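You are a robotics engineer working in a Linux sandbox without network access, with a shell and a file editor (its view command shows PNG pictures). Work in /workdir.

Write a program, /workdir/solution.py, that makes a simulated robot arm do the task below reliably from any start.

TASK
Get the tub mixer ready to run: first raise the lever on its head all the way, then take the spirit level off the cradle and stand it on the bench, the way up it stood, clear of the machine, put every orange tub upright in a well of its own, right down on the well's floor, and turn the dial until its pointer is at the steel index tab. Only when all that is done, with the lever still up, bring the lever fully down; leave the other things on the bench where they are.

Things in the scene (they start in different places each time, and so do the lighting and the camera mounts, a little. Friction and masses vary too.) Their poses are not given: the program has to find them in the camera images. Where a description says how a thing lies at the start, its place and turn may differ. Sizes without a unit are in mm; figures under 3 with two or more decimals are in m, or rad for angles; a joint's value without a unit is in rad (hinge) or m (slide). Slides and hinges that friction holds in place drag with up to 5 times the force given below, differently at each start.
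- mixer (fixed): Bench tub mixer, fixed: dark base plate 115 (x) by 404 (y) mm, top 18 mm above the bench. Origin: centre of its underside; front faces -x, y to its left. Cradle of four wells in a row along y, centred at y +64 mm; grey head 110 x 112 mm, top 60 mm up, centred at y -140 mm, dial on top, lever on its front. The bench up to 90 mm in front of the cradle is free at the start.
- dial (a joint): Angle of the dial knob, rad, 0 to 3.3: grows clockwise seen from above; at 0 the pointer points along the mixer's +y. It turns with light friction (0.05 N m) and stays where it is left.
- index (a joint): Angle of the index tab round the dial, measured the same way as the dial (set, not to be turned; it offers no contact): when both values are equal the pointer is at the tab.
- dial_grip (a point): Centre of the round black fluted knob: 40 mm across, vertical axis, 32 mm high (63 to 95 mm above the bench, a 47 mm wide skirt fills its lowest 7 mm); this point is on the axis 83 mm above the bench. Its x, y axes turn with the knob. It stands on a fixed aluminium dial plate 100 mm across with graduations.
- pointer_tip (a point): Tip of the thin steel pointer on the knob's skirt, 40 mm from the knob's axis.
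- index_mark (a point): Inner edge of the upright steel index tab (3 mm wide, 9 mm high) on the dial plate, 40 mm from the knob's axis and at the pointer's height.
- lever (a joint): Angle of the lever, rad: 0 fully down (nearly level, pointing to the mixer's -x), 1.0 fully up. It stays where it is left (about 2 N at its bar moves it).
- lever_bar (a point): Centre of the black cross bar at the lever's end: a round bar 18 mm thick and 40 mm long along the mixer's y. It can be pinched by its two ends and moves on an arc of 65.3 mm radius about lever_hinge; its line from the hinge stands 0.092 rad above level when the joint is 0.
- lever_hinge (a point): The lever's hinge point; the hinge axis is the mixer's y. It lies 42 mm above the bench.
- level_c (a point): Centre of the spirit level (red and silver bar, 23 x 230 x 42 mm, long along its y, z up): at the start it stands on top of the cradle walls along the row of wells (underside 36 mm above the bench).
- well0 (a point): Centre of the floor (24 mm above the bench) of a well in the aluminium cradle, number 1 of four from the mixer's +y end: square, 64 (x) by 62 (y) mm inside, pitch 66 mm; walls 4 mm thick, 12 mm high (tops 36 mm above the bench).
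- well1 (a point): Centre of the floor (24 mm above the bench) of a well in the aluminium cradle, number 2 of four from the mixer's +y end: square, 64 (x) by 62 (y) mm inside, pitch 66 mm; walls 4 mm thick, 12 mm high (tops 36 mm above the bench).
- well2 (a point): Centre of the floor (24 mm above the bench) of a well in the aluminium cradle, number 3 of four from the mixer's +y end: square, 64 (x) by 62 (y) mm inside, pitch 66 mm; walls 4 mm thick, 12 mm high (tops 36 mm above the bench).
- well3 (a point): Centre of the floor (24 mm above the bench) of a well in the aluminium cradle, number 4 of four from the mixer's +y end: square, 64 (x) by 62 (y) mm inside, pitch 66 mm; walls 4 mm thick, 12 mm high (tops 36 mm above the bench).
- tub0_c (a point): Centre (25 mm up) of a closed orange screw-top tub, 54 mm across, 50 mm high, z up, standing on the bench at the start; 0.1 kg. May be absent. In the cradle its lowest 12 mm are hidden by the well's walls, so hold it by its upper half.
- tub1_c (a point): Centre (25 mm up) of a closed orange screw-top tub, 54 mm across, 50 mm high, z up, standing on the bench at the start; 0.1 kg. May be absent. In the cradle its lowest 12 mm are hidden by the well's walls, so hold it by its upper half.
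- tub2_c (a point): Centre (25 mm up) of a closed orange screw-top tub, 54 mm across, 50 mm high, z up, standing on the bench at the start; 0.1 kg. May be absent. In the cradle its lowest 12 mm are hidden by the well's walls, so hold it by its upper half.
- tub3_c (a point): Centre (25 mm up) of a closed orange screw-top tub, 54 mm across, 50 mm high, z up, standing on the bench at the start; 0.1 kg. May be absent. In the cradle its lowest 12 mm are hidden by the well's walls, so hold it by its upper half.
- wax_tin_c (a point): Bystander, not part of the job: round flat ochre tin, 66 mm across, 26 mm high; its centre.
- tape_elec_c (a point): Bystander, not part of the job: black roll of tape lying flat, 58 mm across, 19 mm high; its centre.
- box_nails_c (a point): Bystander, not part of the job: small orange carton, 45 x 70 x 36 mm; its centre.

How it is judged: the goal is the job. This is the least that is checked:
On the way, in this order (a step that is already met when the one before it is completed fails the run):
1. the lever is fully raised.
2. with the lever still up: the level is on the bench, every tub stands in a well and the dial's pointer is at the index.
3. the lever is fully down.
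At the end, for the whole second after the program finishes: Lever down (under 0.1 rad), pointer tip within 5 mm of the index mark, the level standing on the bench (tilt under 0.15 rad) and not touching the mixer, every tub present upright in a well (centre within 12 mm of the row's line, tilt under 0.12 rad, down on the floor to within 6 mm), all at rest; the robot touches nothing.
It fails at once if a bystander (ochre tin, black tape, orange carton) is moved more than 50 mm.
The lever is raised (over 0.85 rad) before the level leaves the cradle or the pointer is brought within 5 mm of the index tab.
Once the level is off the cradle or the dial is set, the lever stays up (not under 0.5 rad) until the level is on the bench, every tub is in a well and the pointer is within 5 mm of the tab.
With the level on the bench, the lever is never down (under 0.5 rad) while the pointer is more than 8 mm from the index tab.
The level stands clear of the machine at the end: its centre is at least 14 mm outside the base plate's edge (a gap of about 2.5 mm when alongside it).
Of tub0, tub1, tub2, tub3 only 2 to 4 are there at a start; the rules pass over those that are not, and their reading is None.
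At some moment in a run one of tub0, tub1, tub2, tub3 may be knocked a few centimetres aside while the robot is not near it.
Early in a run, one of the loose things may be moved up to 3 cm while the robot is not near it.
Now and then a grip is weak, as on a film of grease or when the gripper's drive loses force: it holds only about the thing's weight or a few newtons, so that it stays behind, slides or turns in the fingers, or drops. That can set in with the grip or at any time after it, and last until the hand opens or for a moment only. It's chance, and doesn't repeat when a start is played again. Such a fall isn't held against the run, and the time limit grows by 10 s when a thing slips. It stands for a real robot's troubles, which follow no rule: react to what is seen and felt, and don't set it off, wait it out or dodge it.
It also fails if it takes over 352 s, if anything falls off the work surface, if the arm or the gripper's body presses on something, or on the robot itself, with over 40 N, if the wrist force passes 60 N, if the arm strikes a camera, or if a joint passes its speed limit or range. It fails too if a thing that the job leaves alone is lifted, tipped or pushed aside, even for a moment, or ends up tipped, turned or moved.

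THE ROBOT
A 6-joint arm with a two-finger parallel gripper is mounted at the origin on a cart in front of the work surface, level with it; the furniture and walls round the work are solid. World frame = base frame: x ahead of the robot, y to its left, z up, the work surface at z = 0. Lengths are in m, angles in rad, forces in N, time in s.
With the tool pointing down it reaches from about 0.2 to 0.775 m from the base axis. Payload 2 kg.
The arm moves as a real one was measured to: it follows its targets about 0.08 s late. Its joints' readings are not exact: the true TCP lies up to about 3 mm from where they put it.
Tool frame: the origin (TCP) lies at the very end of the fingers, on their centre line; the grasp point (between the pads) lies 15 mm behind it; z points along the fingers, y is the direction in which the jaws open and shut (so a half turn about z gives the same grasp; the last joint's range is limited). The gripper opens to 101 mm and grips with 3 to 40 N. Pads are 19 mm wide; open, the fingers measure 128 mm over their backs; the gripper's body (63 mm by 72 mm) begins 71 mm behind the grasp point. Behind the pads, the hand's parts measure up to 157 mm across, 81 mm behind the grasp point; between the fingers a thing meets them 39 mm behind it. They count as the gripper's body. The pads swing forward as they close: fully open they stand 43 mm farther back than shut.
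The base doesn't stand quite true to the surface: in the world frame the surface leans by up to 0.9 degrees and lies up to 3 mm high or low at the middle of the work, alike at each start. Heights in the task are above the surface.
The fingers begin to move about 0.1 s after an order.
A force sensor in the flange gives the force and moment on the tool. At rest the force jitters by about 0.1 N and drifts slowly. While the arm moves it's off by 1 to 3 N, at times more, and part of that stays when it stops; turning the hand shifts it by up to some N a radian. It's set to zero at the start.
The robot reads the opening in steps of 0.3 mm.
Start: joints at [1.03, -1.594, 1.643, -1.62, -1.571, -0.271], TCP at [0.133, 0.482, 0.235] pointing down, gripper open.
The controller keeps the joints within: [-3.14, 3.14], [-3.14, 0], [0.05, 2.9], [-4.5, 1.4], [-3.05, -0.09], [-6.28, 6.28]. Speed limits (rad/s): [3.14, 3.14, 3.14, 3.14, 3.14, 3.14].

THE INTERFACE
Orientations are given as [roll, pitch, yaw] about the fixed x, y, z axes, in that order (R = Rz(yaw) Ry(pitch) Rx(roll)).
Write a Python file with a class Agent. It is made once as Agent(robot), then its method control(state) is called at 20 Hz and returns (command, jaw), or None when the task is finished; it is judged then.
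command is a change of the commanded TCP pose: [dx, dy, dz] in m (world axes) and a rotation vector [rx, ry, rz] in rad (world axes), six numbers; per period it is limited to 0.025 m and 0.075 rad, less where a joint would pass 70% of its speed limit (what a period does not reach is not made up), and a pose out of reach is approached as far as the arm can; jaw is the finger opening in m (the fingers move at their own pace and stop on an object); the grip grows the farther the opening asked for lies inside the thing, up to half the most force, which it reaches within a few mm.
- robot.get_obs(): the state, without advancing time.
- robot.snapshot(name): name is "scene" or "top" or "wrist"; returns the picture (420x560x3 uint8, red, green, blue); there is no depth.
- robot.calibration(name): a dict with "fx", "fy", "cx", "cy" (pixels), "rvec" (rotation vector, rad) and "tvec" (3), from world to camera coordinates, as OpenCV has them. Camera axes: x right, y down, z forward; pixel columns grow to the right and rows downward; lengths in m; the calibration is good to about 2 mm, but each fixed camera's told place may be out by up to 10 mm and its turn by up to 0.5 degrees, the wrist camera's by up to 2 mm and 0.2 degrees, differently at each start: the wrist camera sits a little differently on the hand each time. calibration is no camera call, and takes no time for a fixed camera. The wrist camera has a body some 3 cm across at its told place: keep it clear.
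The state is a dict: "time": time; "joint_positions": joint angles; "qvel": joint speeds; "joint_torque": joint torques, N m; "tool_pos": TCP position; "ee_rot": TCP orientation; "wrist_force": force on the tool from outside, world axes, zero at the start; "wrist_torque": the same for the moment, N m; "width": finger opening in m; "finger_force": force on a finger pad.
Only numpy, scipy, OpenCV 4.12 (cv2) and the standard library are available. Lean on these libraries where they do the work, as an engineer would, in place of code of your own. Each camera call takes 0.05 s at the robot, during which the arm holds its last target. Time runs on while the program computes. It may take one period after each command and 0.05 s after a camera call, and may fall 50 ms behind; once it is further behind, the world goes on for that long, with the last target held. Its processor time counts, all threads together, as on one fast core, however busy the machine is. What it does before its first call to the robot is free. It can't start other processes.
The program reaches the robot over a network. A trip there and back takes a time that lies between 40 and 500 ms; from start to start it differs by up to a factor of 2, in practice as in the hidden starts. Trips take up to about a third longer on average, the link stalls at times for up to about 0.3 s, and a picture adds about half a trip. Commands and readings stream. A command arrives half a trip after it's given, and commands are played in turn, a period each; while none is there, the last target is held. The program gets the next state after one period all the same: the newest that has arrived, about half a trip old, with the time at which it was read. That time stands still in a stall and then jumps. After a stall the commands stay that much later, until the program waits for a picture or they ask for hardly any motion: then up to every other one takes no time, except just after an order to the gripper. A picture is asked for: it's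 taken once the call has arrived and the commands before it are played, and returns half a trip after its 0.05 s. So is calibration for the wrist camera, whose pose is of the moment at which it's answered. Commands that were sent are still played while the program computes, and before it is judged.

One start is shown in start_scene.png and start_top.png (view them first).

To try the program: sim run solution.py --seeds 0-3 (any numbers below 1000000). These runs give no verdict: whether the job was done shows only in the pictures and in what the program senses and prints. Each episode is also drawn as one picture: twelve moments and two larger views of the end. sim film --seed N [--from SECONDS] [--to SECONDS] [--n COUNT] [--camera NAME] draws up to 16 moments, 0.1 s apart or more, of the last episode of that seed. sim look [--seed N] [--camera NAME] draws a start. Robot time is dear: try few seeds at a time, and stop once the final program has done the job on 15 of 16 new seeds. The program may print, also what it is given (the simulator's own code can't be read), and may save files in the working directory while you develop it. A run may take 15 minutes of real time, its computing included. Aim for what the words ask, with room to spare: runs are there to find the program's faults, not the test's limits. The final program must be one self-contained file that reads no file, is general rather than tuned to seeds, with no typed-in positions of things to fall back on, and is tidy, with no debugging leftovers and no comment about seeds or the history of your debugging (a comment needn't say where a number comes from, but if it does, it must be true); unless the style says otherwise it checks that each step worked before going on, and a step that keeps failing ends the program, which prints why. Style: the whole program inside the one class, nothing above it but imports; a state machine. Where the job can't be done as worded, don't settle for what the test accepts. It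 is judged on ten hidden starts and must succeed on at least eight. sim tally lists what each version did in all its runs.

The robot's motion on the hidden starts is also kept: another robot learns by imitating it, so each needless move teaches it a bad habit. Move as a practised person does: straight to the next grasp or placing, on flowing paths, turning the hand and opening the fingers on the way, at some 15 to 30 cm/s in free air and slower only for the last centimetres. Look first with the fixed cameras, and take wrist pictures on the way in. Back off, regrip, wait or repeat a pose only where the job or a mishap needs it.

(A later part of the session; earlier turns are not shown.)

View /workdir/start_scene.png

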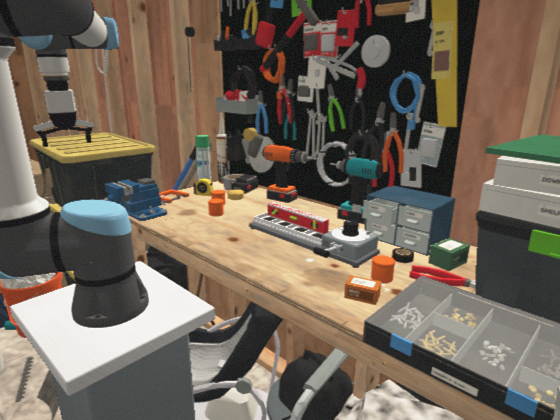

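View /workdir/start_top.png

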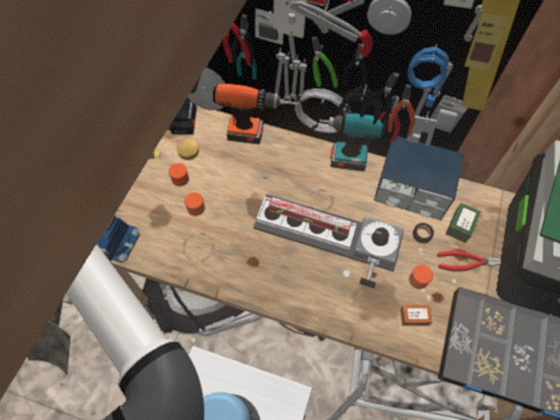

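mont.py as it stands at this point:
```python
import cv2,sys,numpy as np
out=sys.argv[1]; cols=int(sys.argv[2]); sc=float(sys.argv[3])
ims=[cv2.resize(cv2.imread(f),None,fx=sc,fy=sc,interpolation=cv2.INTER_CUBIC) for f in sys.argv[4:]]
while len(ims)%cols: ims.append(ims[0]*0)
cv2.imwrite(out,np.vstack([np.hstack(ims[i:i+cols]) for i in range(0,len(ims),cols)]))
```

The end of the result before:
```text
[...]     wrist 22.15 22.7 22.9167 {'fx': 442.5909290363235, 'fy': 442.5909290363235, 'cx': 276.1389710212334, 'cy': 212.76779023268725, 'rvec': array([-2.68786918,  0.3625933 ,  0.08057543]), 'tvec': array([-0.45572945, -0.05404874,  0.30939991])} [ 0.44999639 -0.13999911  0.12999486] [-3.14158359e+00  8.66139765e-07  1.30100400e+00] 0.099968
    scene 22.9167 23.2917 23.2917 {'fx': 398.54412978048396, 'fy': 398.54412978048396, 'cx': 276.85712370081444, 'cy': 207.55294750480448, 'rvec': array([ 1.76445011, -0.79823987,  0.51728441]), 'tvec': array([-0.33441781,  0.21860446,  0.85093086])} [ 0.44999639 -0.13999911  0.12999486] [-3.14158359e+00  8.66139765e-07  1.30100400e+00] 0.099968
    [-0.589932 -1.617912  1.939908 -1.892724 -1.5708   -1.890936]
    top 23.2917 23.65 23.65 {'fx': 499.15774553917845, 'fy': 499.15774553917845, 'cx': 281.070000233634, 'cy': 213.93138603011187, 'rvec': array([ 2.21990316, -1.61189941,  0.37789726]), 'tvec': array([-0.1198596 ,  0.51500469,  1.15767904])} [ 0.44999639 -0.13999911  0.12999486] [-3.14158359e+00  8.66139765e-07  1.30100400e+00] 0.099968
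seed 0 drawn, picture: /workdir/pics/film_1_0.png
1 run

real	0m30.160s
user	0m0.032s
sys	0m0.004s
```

```bash
cd /workdir; cat > a.py <<'E'
import pickle,cv2,numpy as np
from scipy.spatial.transform import Rotation as Ro
np.set_printoptions(precision=4,suppress=True)
L=pickle.load(open('d/probe.pk','rb'))
k=0
for i,(n,im,c,o) in enumerate(L):
    cv2.imwrite(f'd/p{i:02d}_{n}.png',im[...,::-1])
    R=Ro.from_rotvec(c['rvec']).as_matrix(); C=-R.T@c['tvec']
    if i<4:
      print(n,C,R[2])
      if n=='wrist':
        T=Ro.from_euler('xyz',o['ee_rot']).as_matrix()
        print(T.T@(C-o['tool_pos'])); print(T.T@R.T)
E
python3 a.py; python3 mont.py m.png 3 1.2 d/p0[3-9]_wrist.png d/p[12]*wrist.png
```

View /workdir/m.png

```text
top [-0.014  -0.1312  1.2659] [ 0.423   0.1382 -0.8955]
scene [-0.2969 -0.7576  0.4707] [ 0.684   0.6528 -0.3257]
wrist [0.1442 0.5787 0.4083] [-0.1117 -0.4037 -0.908 ]
[ 0.0962 -0.0152 -0.1733]
[[ 0.0015 -0.908  -0.4189]
 [ 1.      0.0016 -0.    ]
 [ 0.0007 -0.4189  0.908 ]]
wrist [0.431  0.3468 0.3733] [-0.1117 -0.4037 -0.908 ]
[ 0.0962 -0.0152 -0.1733]
[[ 0.0015 -0.908  -0.4189]
 [ 1.      0.0016 -0.    ]
 [ 0.0007 -0.4189  0.908 ]]
```

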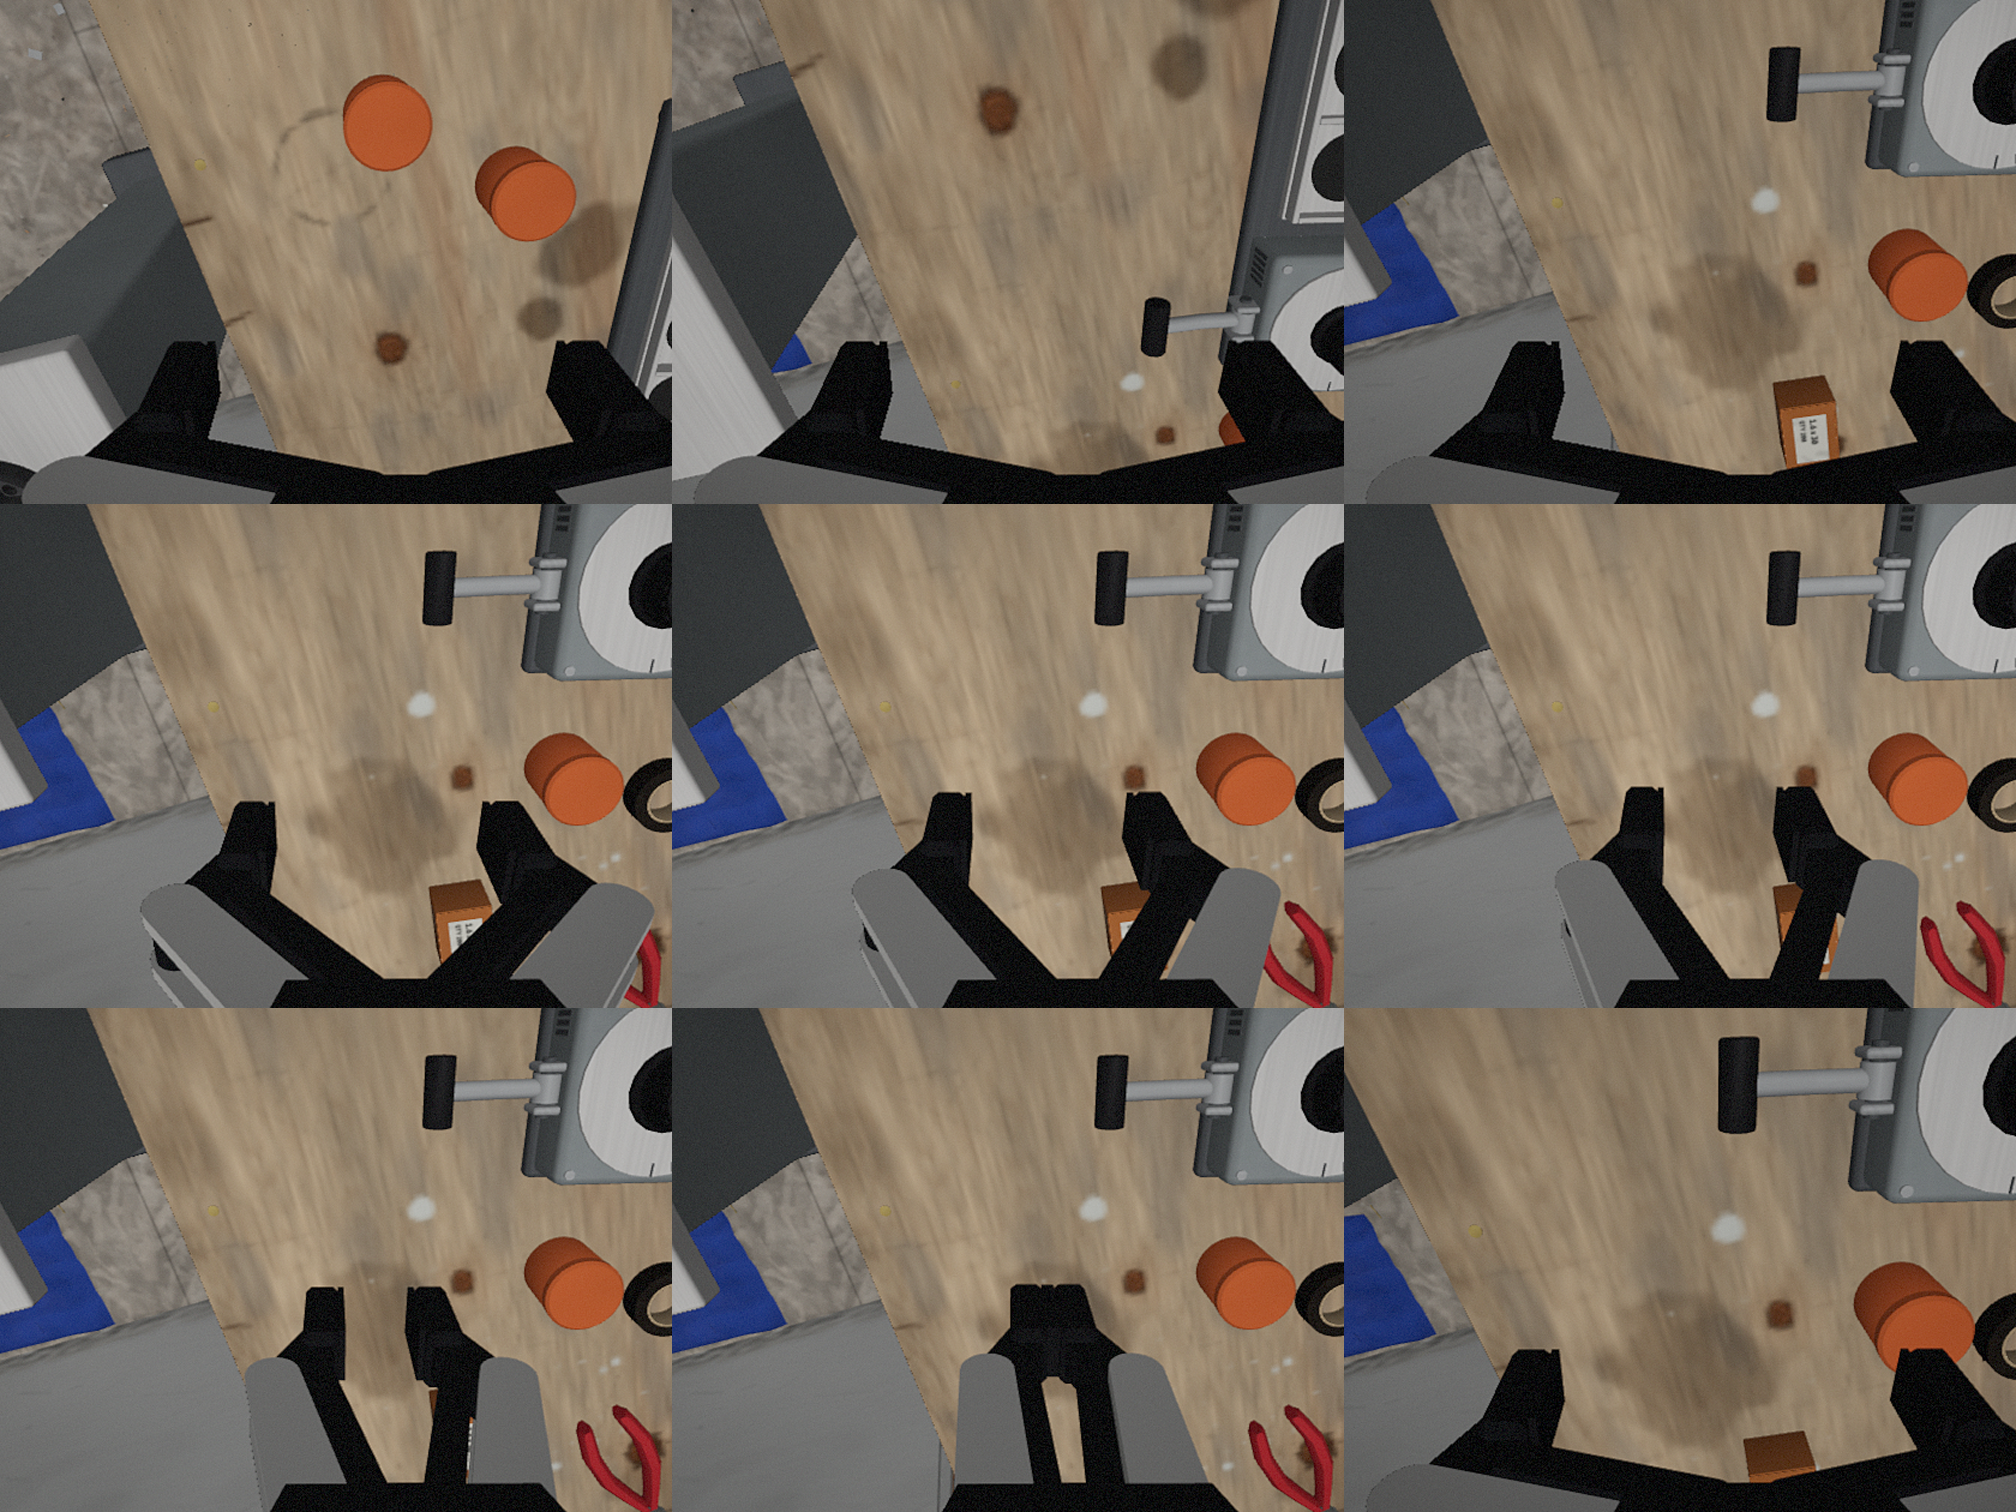

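```bash
cd /workdir; cat > u.py <<'E'
import pickle,cv2,numpy as np
from scipy.spatial.transform import Rotation as Ro
np.set_printoptions(precision=4,suppress=True,linewidth=160)
def proj(c,P):
    q=np.asarray(P)@Ro.from_rotvec(c['rvec']).as_matrix().T+c['tvec']
    return np.stack([c['fx']*q[...,0]/q[...,2]+c['cx'],c['fy']*q[...,1]/q[...,2]+c['cy']],-1)
def ray(c,uv):
    R=Ro.from_rotvec(c['rvec']).as_matrix(); C=-R.T@c['tvec']
    return C,R.T@np.array([(uv[0]-c['cx'])/c['fx'],(uv[1]-c['cy'])/c['fy'],1])
def back(c,uv,z):
    C,d=ray(c,uv); return C+d*(z-C[2])/d[2]
def ortho(im,c,z,x0,x1,y0,y1,res,grid=.1,pose=(0,0,0)):
    X,Y=np.meshgrid(np.arange(x1,x0,-res),np.arange(y1,y0,-res),indexing='ij')
    cs,sn=np.cos(pose[2]),np.sin(pose[2])
    uv=proj(c,np.stack([pose[0]+cs*X-sn*Y,pose[1]+sn*X+cs*Y,X*0+z],-1)).astype(np.float32)
    o=cv2.remap(im,uv[...,0],uv[...,1],cv2.INTER_CUBIC)[...,::-1].copy()
    if grid:
      for x in np.arange(np.ceil(x0/grid)*grid,x1,grid):
        r=int(round((x1-x)/res)); o[r:r+1,::3]=(0,255,0); cv2.putText(o,'%.2f'%x,(2,r-2),0,.45,(0,255,255),1)
      for y in np.arange(np.ceil(y0/grid)*grid,y1,grid):
        r=int(round((y1-y)/res)); o[::3,r:r+1]=(0,255,0); cv2.putText(o,'%.2f'%y,(r+2,12),0,.45,(0,255,255),1)
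    return o
E
python3 -c "
from u import *
L=pickle.load(open('d/probe.pk','rb'))
n,im,c,o=L[0]
cv2.imwrite('m.png',ortho(im,c,0,.1,1.0,-.7,.7,.001))
cv2.imwrite('m2.png',np.hstack([cv2.resize(L[i][1][...,::-1],None,fx=1.8,fy=1.8) for i in (-2,-1)]))
"
```

View /workdir/m.png

View /workdir/m2.png

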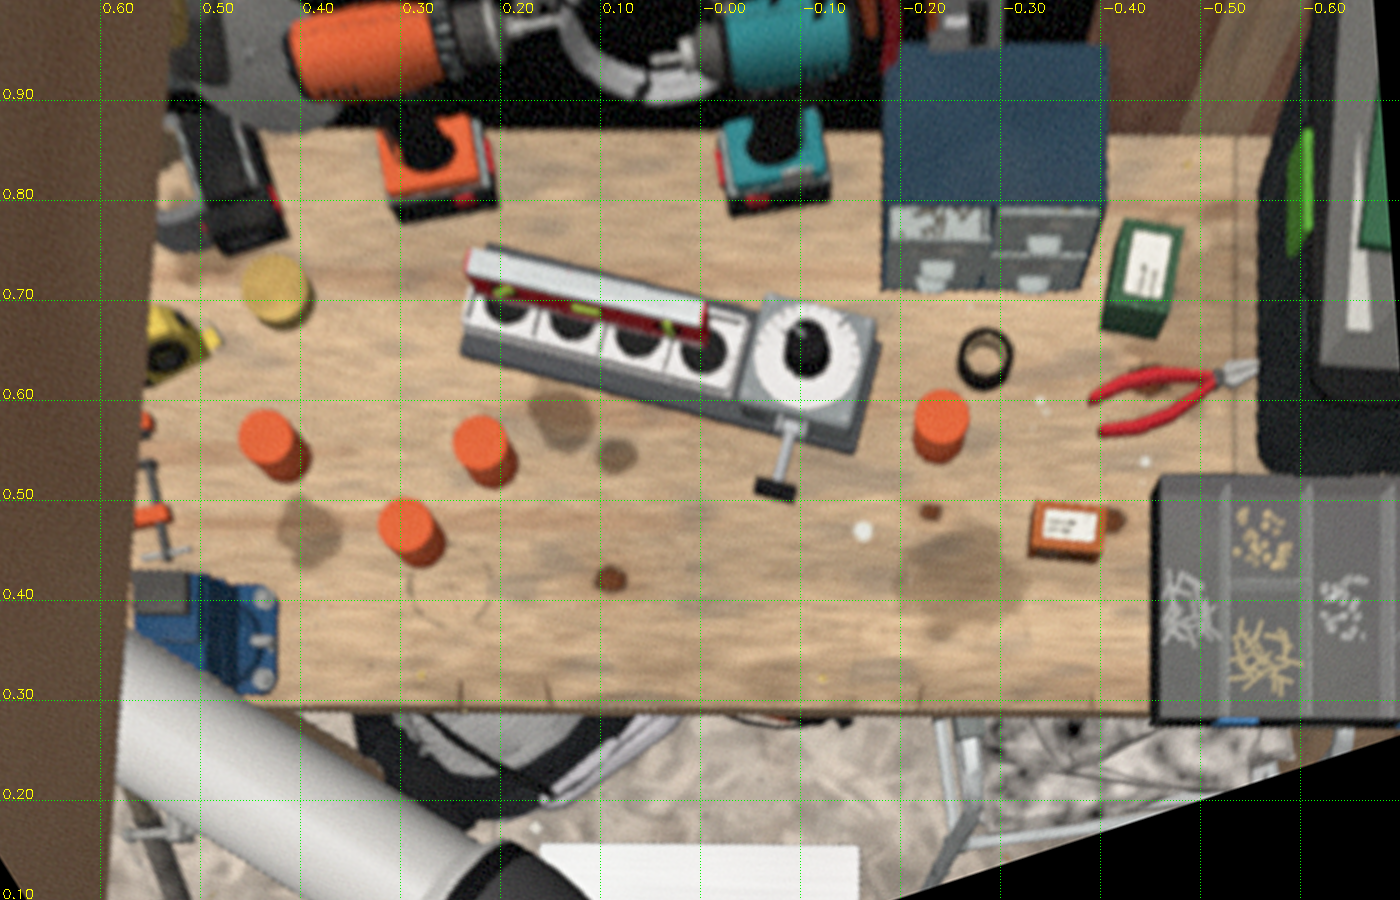

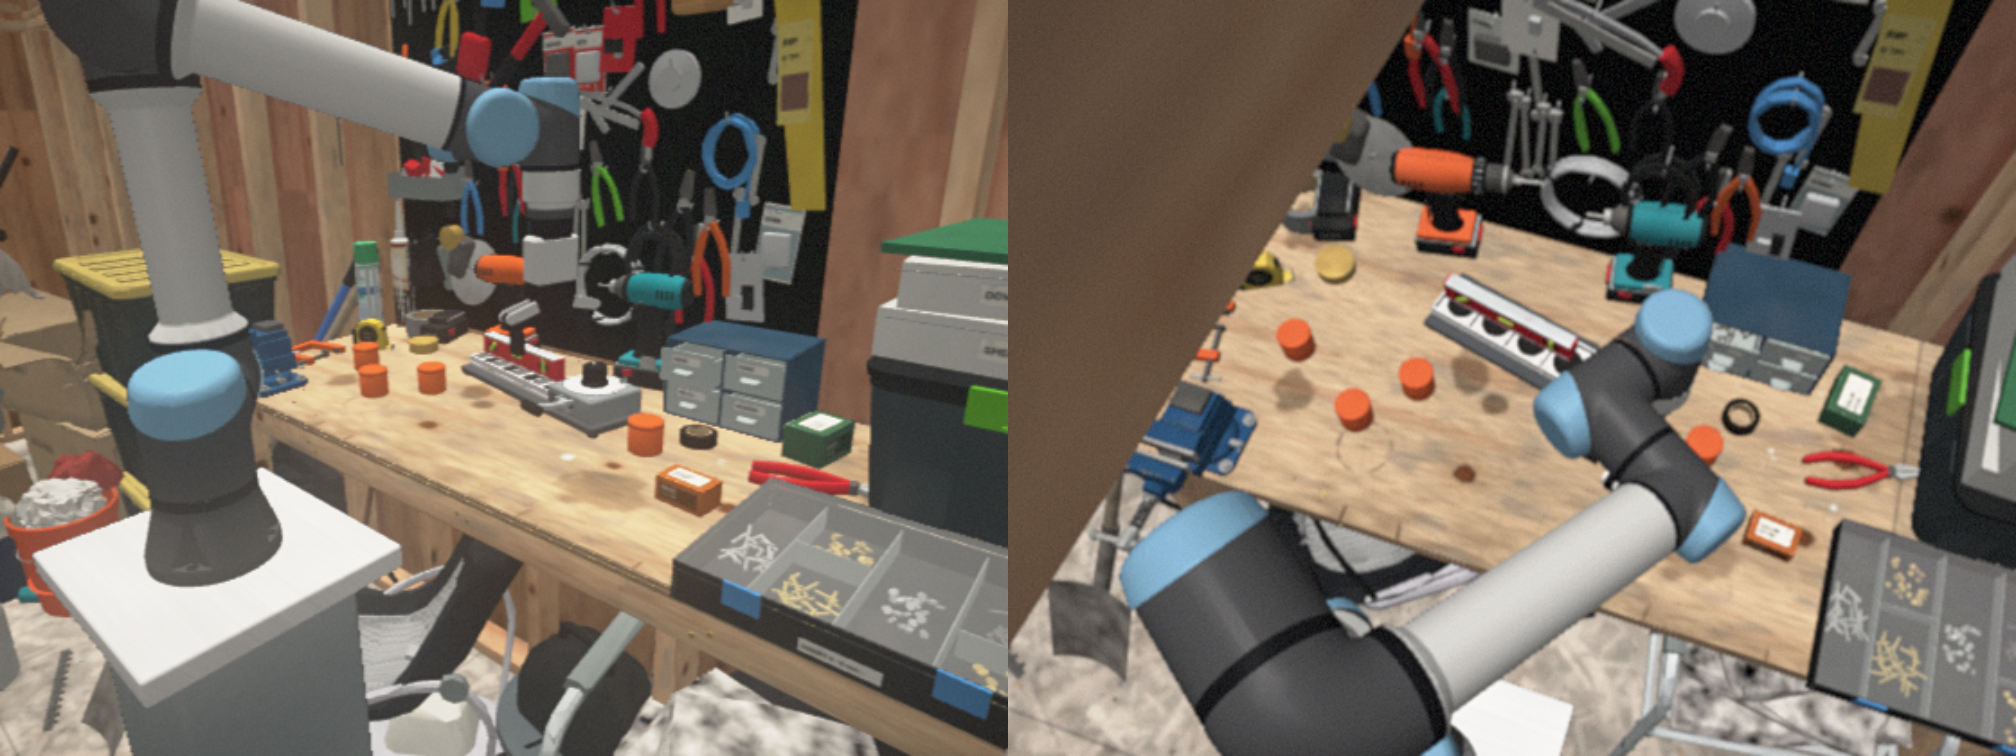

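```bash
cd /workdir; cat > probe2.py <<'E'
import numpy as np, pickle, os
class Agent:
    def __init__(s,robot): s.r=robot
    def control(s,st):
        L=[(n,s.r.snapshot(n),s.r.calibration(n),s.r.get_obs()) for n in ('top','scene','wrist')]
        k='%08d'%int(L[0][2]['fx']*1e4)
        pickle.dump(L,open(f'd/fix_{k}.pk','wb')); print(k,s.r.get_obs()['time'])
E
time sim run probe2.py --seeds 0-19 | grep -A2 -E "ran" | grep -v peaks | tr '\n' ' '; ls d
```

```text
seed 0: ran (2.65 s)   printed: -- seed 1: ran (2.42 s)   printed: -- seed 2: ran (2.28 s)   printed: -- seed 3: ran (2.33 s)   printed: -- seed 4: ran (2.38 s)   printed: -- seed 5: ran (2.08 s)   printed: -- seed 6: ran (2.68 s)   printed: -- seed 7: ran (2.49 s)   printed: -- seed 8: ran (2.18 s)   printed: -- seed 9: ran (2.6 s)   printed: -- seed 10: ran (2.56 s)   printed: -- seed 11: ran (2.37 s)   printed: -- seed 12: ran (2.11 s)   printed: -- seed 13: ran (2.09 s)   printed: -- seed 14: ran (2.13 s)   printed: -- seed 15: ran (2.26 s)   printed: -- seed 16: ran (2.63 s)   printed: -- seed 17: ran (2.13 s)   printed: -- seed 18: ran (2.46 s)   printed: -- seed 19: ran (2.31 s)   printed: fix_04991577.pk
p00_top.png
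p01_scene.png
p02_wrist.png
p03_wrist.png
p04_scene.png
p05_wrist.png
p06_scene.png
p07_wrist.png
p08_scene.png
p09_wrist.png
p10_scene.png
p11_wrist.png
p12_scene.png
p13_wrist.png
p14_scene.png
p15_wrist.png
p16_scene.png
p17_wrist.png
p18_scene.png
p19_wrist.png
p20_scene.png
p21_top.png
probe.pk

real	0m30.140s
user	0m0.038s
sys	0m0.010s
```

```bash
cd /workdir; rm d/fix* d/p*.png; sed -i "s/k='%08d'.*/k='%08d'%int(L[0][2]['tvec'][2]*1e6)/" probe2.py; sim run probe2.py --seeds 0-13 | grep -E "^    [0-9]" | awk '{print NR-1,$0; system("mv d/fix_"$1".pk d/fix" NR-1 ".pk")}'
python3 -c "
from u import *
O=[]
for s in range(14):
  L=pickle.load(open(f'd/fix{s}.pk','rb'))
  n,im,c,o=L[0]
  print(ray(c,(0,0))[0],ray(L[1][2],(0,0))[0])
  O.append(ortho(im,c,0.03,.25,.85,-.5,.6,.0017))
O.append(O[0]*0)
cv2.imwrite('m.png',np.vstack([np.hstack(O[i:i+3]) for i in range(0,15,3)]))
"
```

View /workdir/m.png

```text
0     01157679 1.2417
1     01166058 1.025
2     01193646 0.9
3     01188075 0.95
4     01147668 0.9917
5     01185235 0.725
6     01196387 1.275
7     01156463 1.1
8     01179519 0.8167
9     01184764 1.2
10     01191074 1.1583
11     01158177 0.9917
12     01189292 0.75
13     01170926 0.7417
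[-0.014  -0.1312  1.2659] [-0.2969 -0.7576  0.4707]
[-0.0193 -0.1404  1.2582] [-0.279  -0.7381  0.4694]
[-0.0292 -0.1498  1.2917] [-0.3028 -0.7547  0.4753]
[-0.0145 -0.15    1.2856] [-0.2919 -0.7421  0.4798]
[-0.0166 -0.1418  1.253 ] [-0.2863 -0.7319  0.4944]
[-0.0417 -0.1429  1.2858] [-0.29   -0.7271  0.4714]
[-0.0356 -0.1599  1.2858] [-0.2782 -0.7257  0.496 ]
[-0.0196 -0.1323  1.2549] [-0.3112 -0.7477  0.4666]
[-0.0416 -0.1381  1.2808] [-0.3097 -0.7382  0.4891]
[-0.0423 -0.1456  1.2865] [-0.3022 -0.7236  0.4688]
[-0.0274 -0.1494  1.2895] [-0.3101 -0.7329  0.4686]
[-0.0418 -0.1449  1.258 ] [-0.3102 -0.7328  0.4886]
[-0.0373 -0.151   1.2875] [-0.2819 -0.7388  0.4815]
[-0.0158 -0.1567  1.2679] [-0.2933 -0.7381  0.4705]
```

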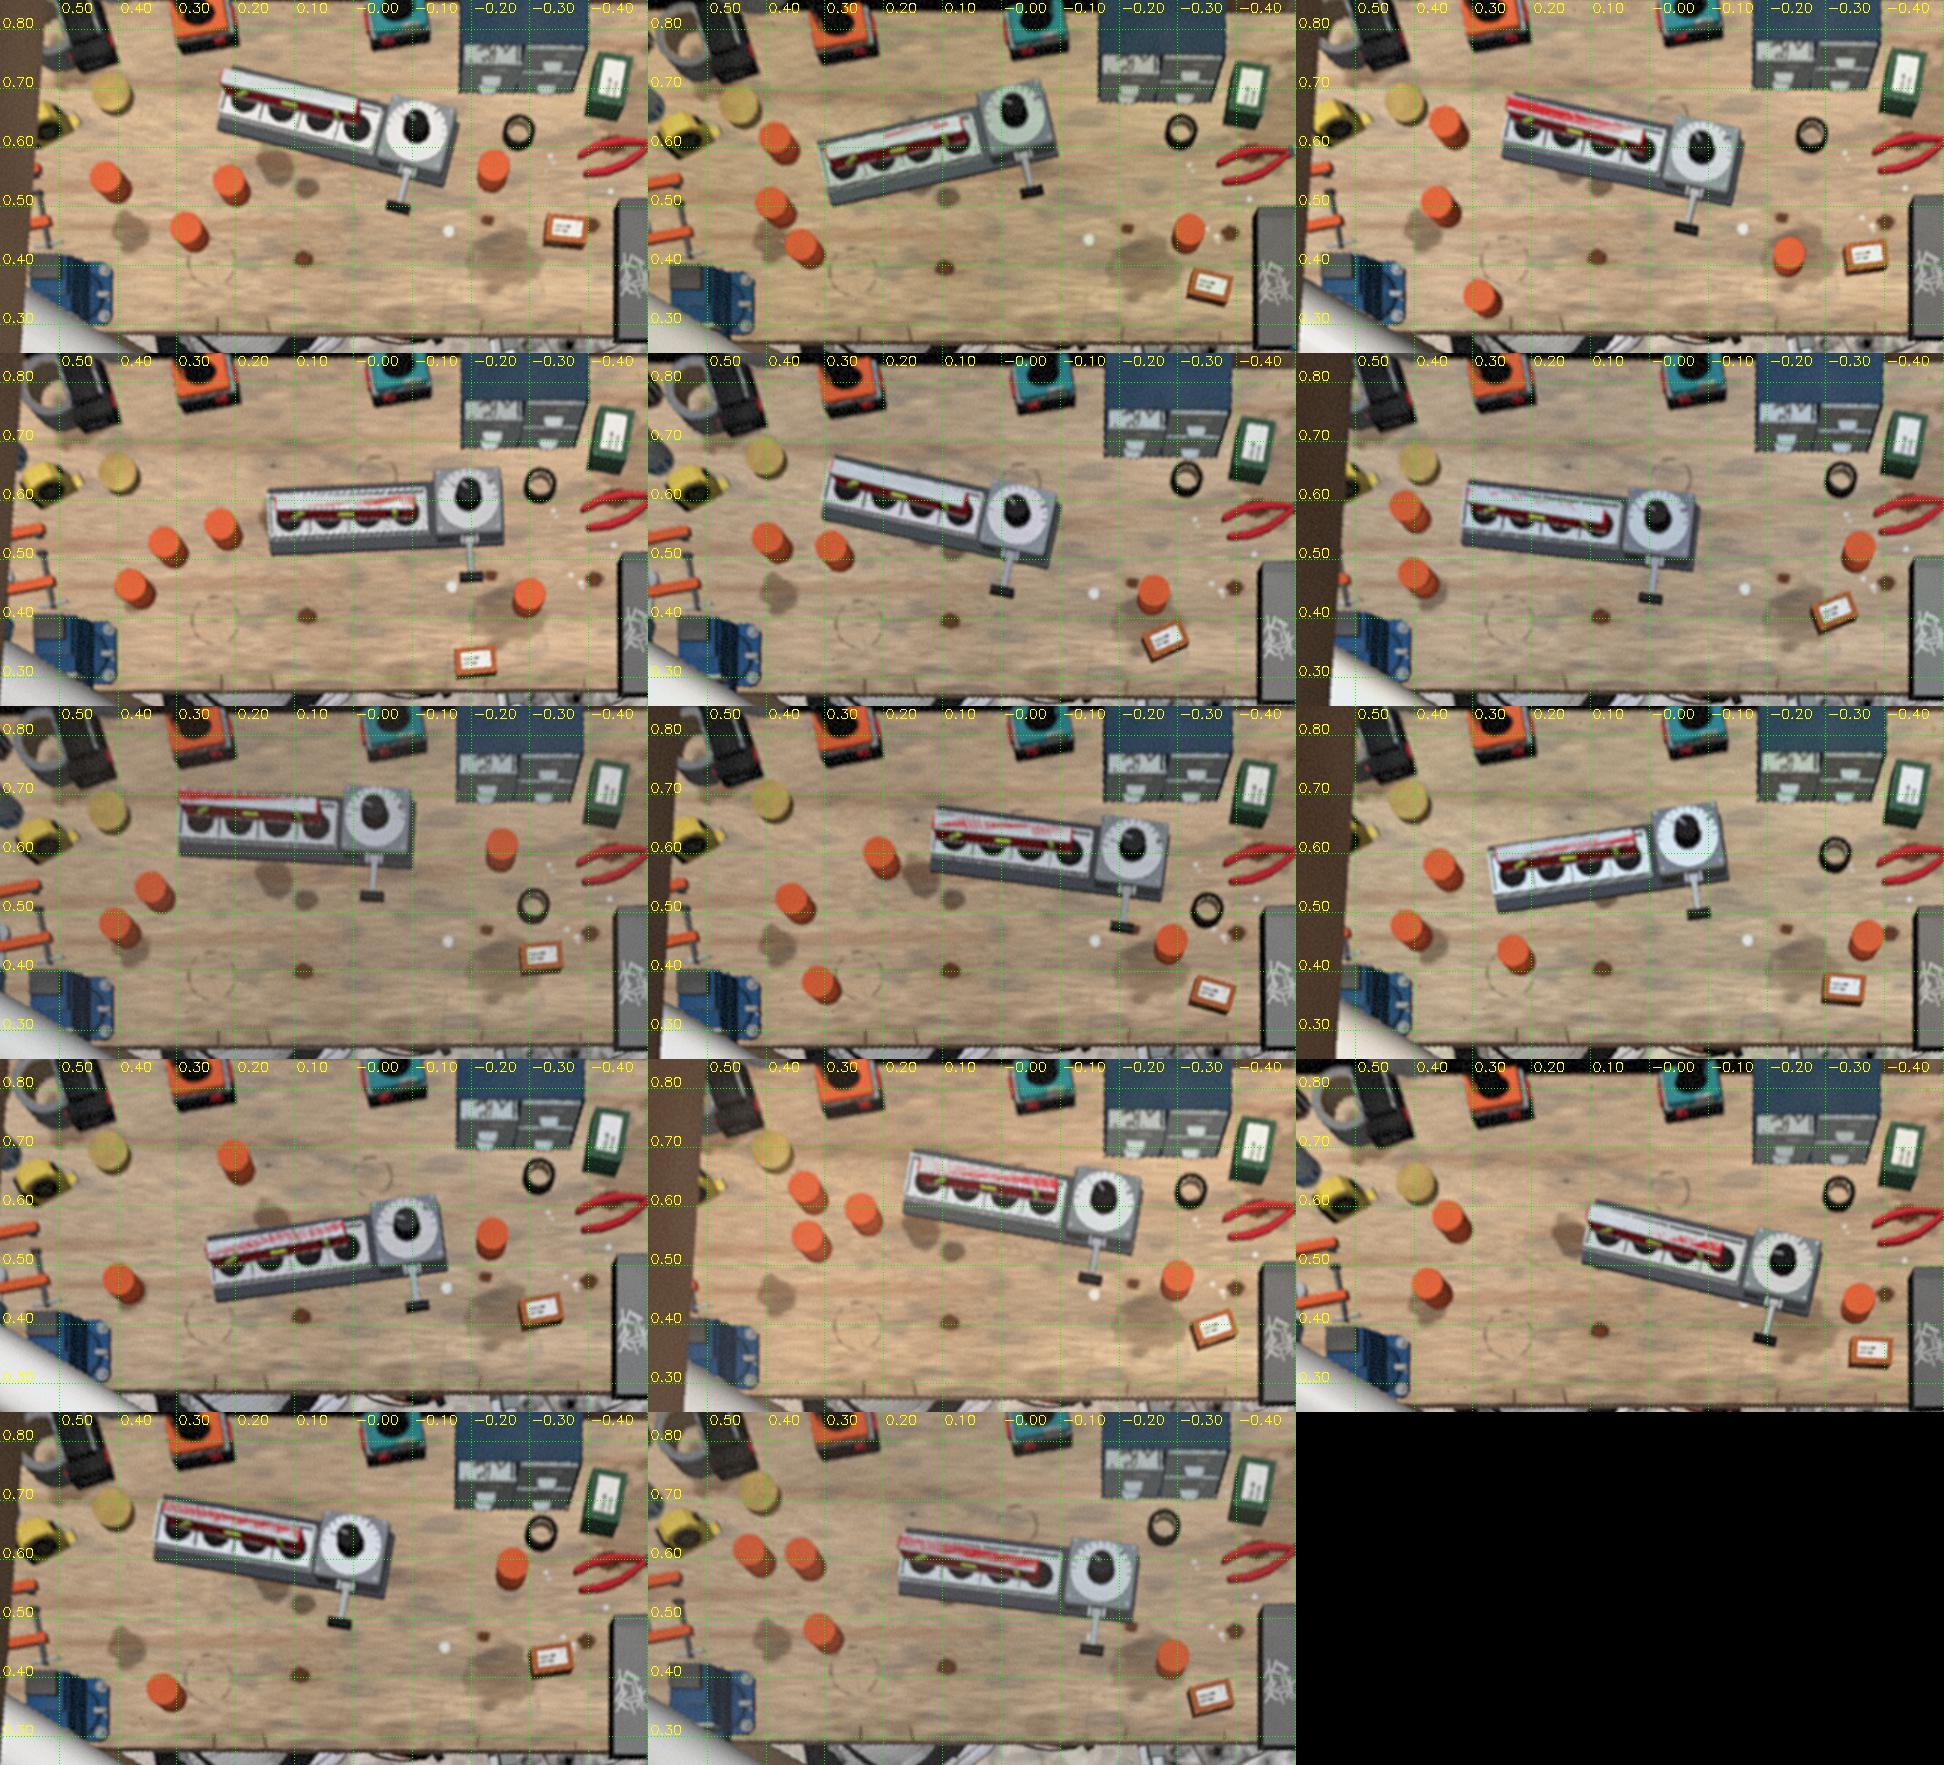

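```bash
cd /workdir; cat > coarse.py <<'E'
from u import *
def sample(im,c,P):
    uv=proj(c,P).astype(np.float32)
    return cv2.remap(im,uv[...,0],uv[...,1],cv2.INTER_LINEAR)
def coarse(im,c):
    res=.003
    X,Y=np.meshgrid(np.arange(.3,.85,res),np.arange(-.45,.5,res),indexing='ij')
    im=im.astype(np.float32)
    g=sample(im,c,np.dstack([X,Y,X*0+.068])).min(2)
    r=np.hypot(*np.mgrid[-15:16,-15:16])*res
    t=(r>.025).astype(np.float32)
    s=cv2.matchTemplate(g,t,cv2.TM_CCOEFF_NORMED,mask=(r<.046).astype(np.float32))
    s=np.nan_to_num(s,posinf=0,neginf=0)
    chroma=(im[...,0]-im[...,2])/(im.sum(2)+30)
    grey=(chroma<.06).astype(np.float32)
    a,b=np.meshgrid(np.arange(-.08,.081,.005),np.arange(-.22,.225,.005))
    inside=(abs(a)<.056)&(abs(b)<.2)
    best=[]
    for k in range(5):
        i,j=np.unravel_index(s.argmax(),s.shape); sc=s[i,j]; cv2.circle(s,(int(j),int(i)),12,-1,-1)
        d=np.array([X[i+15,j+15],Y[i+15,j+15]])
        for yaw in np.arange(-.7,.7,.01):
            cs,sn=np.cos(yaw),np.sin(yaw)
            P=np.dstack([d[0]+cs*a-sn*(b+.14),d[1]+sn*a+cs*(b+.14),a*0+.015])
            v=sample(grey,c,P)
            best.append((v[inside].mean()-v[~inside].mean()+sc,sc,d[0]-sn*.14,d[1]+cs*.14,yaw,k))
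    return max(best), max(b for b in best if b[5]!=max(best)[5])[0]
if __name__=='__main__':
  for s in range(14):
    n,im,c,o=pickle.load(open(f'd/fix{s}.pk','rb'))[0]
    b,second=coarse(im,c); print(s,np.array(b),second)
E
python3 coarse.py
cat > probe3.py <<E
$(cat u.py)
$(sed -n '2,/^    return max/p' coarse.py)
$(sed -n '1,/for k in range(12)/p' probe.py | grep -v "print(n")
    def run(s):
        s.p=np.array(s.st['tool_pos']); s.R=Ro.from_euler('xyz',s.st['ee_rot'])
        s.snap('top'); b,_=coarse(*s.log[0][1:3]); x,y,a=b[2:5]
        W=lambda u,v,z:(x+np.cos(a)*u-np.sin(a)*v,y+np.sin(a)*u+np.cos(a)*v,z)
        for p,yw in [(W(-.03,.08,.22),1.57),(W(-.015,-.10,.17),1.57),(W(0,-.14,.115),1.57),(W(-.03,-.14,.14),0),(W(-.127,-.14,.1),0)]:
            yield from s.go(p,yw+a,.065)
            s.snap('wrist')
        k='%08d'%int(s.log[0][2]['tvec'][2]*1e6)
        pickle.dump((s.log,(x,y,a)),open(f'd/w_{k}.pk','wb')); print(k)
E
sim run probe3.py --seeds 0-2
```

```text
0 [ 1.6452  0.9025  0.6469  0.0283 -0.23    0.    ] 1.0514957
1 [1.6143 0.8811 0.6071 0.1123 0.23   0.    ] 0.8435234
2 [ 1.5875  0.9051  0.6054  0.0475 -0.19    0.    ] 0.89585745
3 [ 1.6253  0.8963  0.5812 -0.0553  0.07    0.    ] 0.98818254
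4 [ 1.682   0.8994  0.5902  0.1069 -0.21    0.    ] 0.9425277
5 [ 1.6747  0.9036  0.566   0.1213 -0.1     0.    ] 0.8736388
6 [ 1.5588  0.8811  0.6522  0.1009 -0.03    0.    ] 0.9079197
7 [ 1.6144  0.8928  0.6094 -0.0798 -0.11    0.    ] 0.9892882
8 [1.6028 0.8979 0.5927 0.0722 0.16   0.    ] 0.9014401
9 [1.6088 0.897  0.5281 0.0454 0.15   0.    ] 1.0512588
10 [ 1.5906  0.9074  0.6177 -0.036  -0.17    0.    ] 0.93051904
11 [ 1.658   0.9096  0.5212 -0.0881 -0.21    0.    ] 1.0366913
12 [ 1.5783  0.891   0.6313  0.1382 -0.16    0.    ] 0.9888774
13 [ 1.567   0.9017  0.5824 -0.0288 -0.11    0.    ] 0.8709096
seed 0: ran (15.97 s, 0.09 s of it while the program computed)
  peaks (forces smoothed over 0.04 s; joint_speed as a share of its limit): {'wrist_N': 1.2, 'joint_speed': 0.38}
  printed:
    01157679
seed 1: ran (14.76 s, 0.09 s of it while the program computed)
  peaks (forces smoothed over 0.04 s; joint_speed as a share of its limit): {'wrist_N': 1.24, 'joint_speed': 0.37}
  printed:
    01166058
seed 2: ran (14.81 s, 0.09 s of it while the program computed)
  peaks (forces smoothed over 0.04 s; joint_speed as a share of its limit): {'wrist_N': 1.19, 'joint_speed': 0.37}
  printed:
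    01193646
seed 0 drawn, picture: /workdir/pics/film_38_0.png
seed 1 drawn, picture: /workdir/pics/film_38_1.png
seed 2 drawn, picture: /workdir/pics/film_38_2.png
3 run
```

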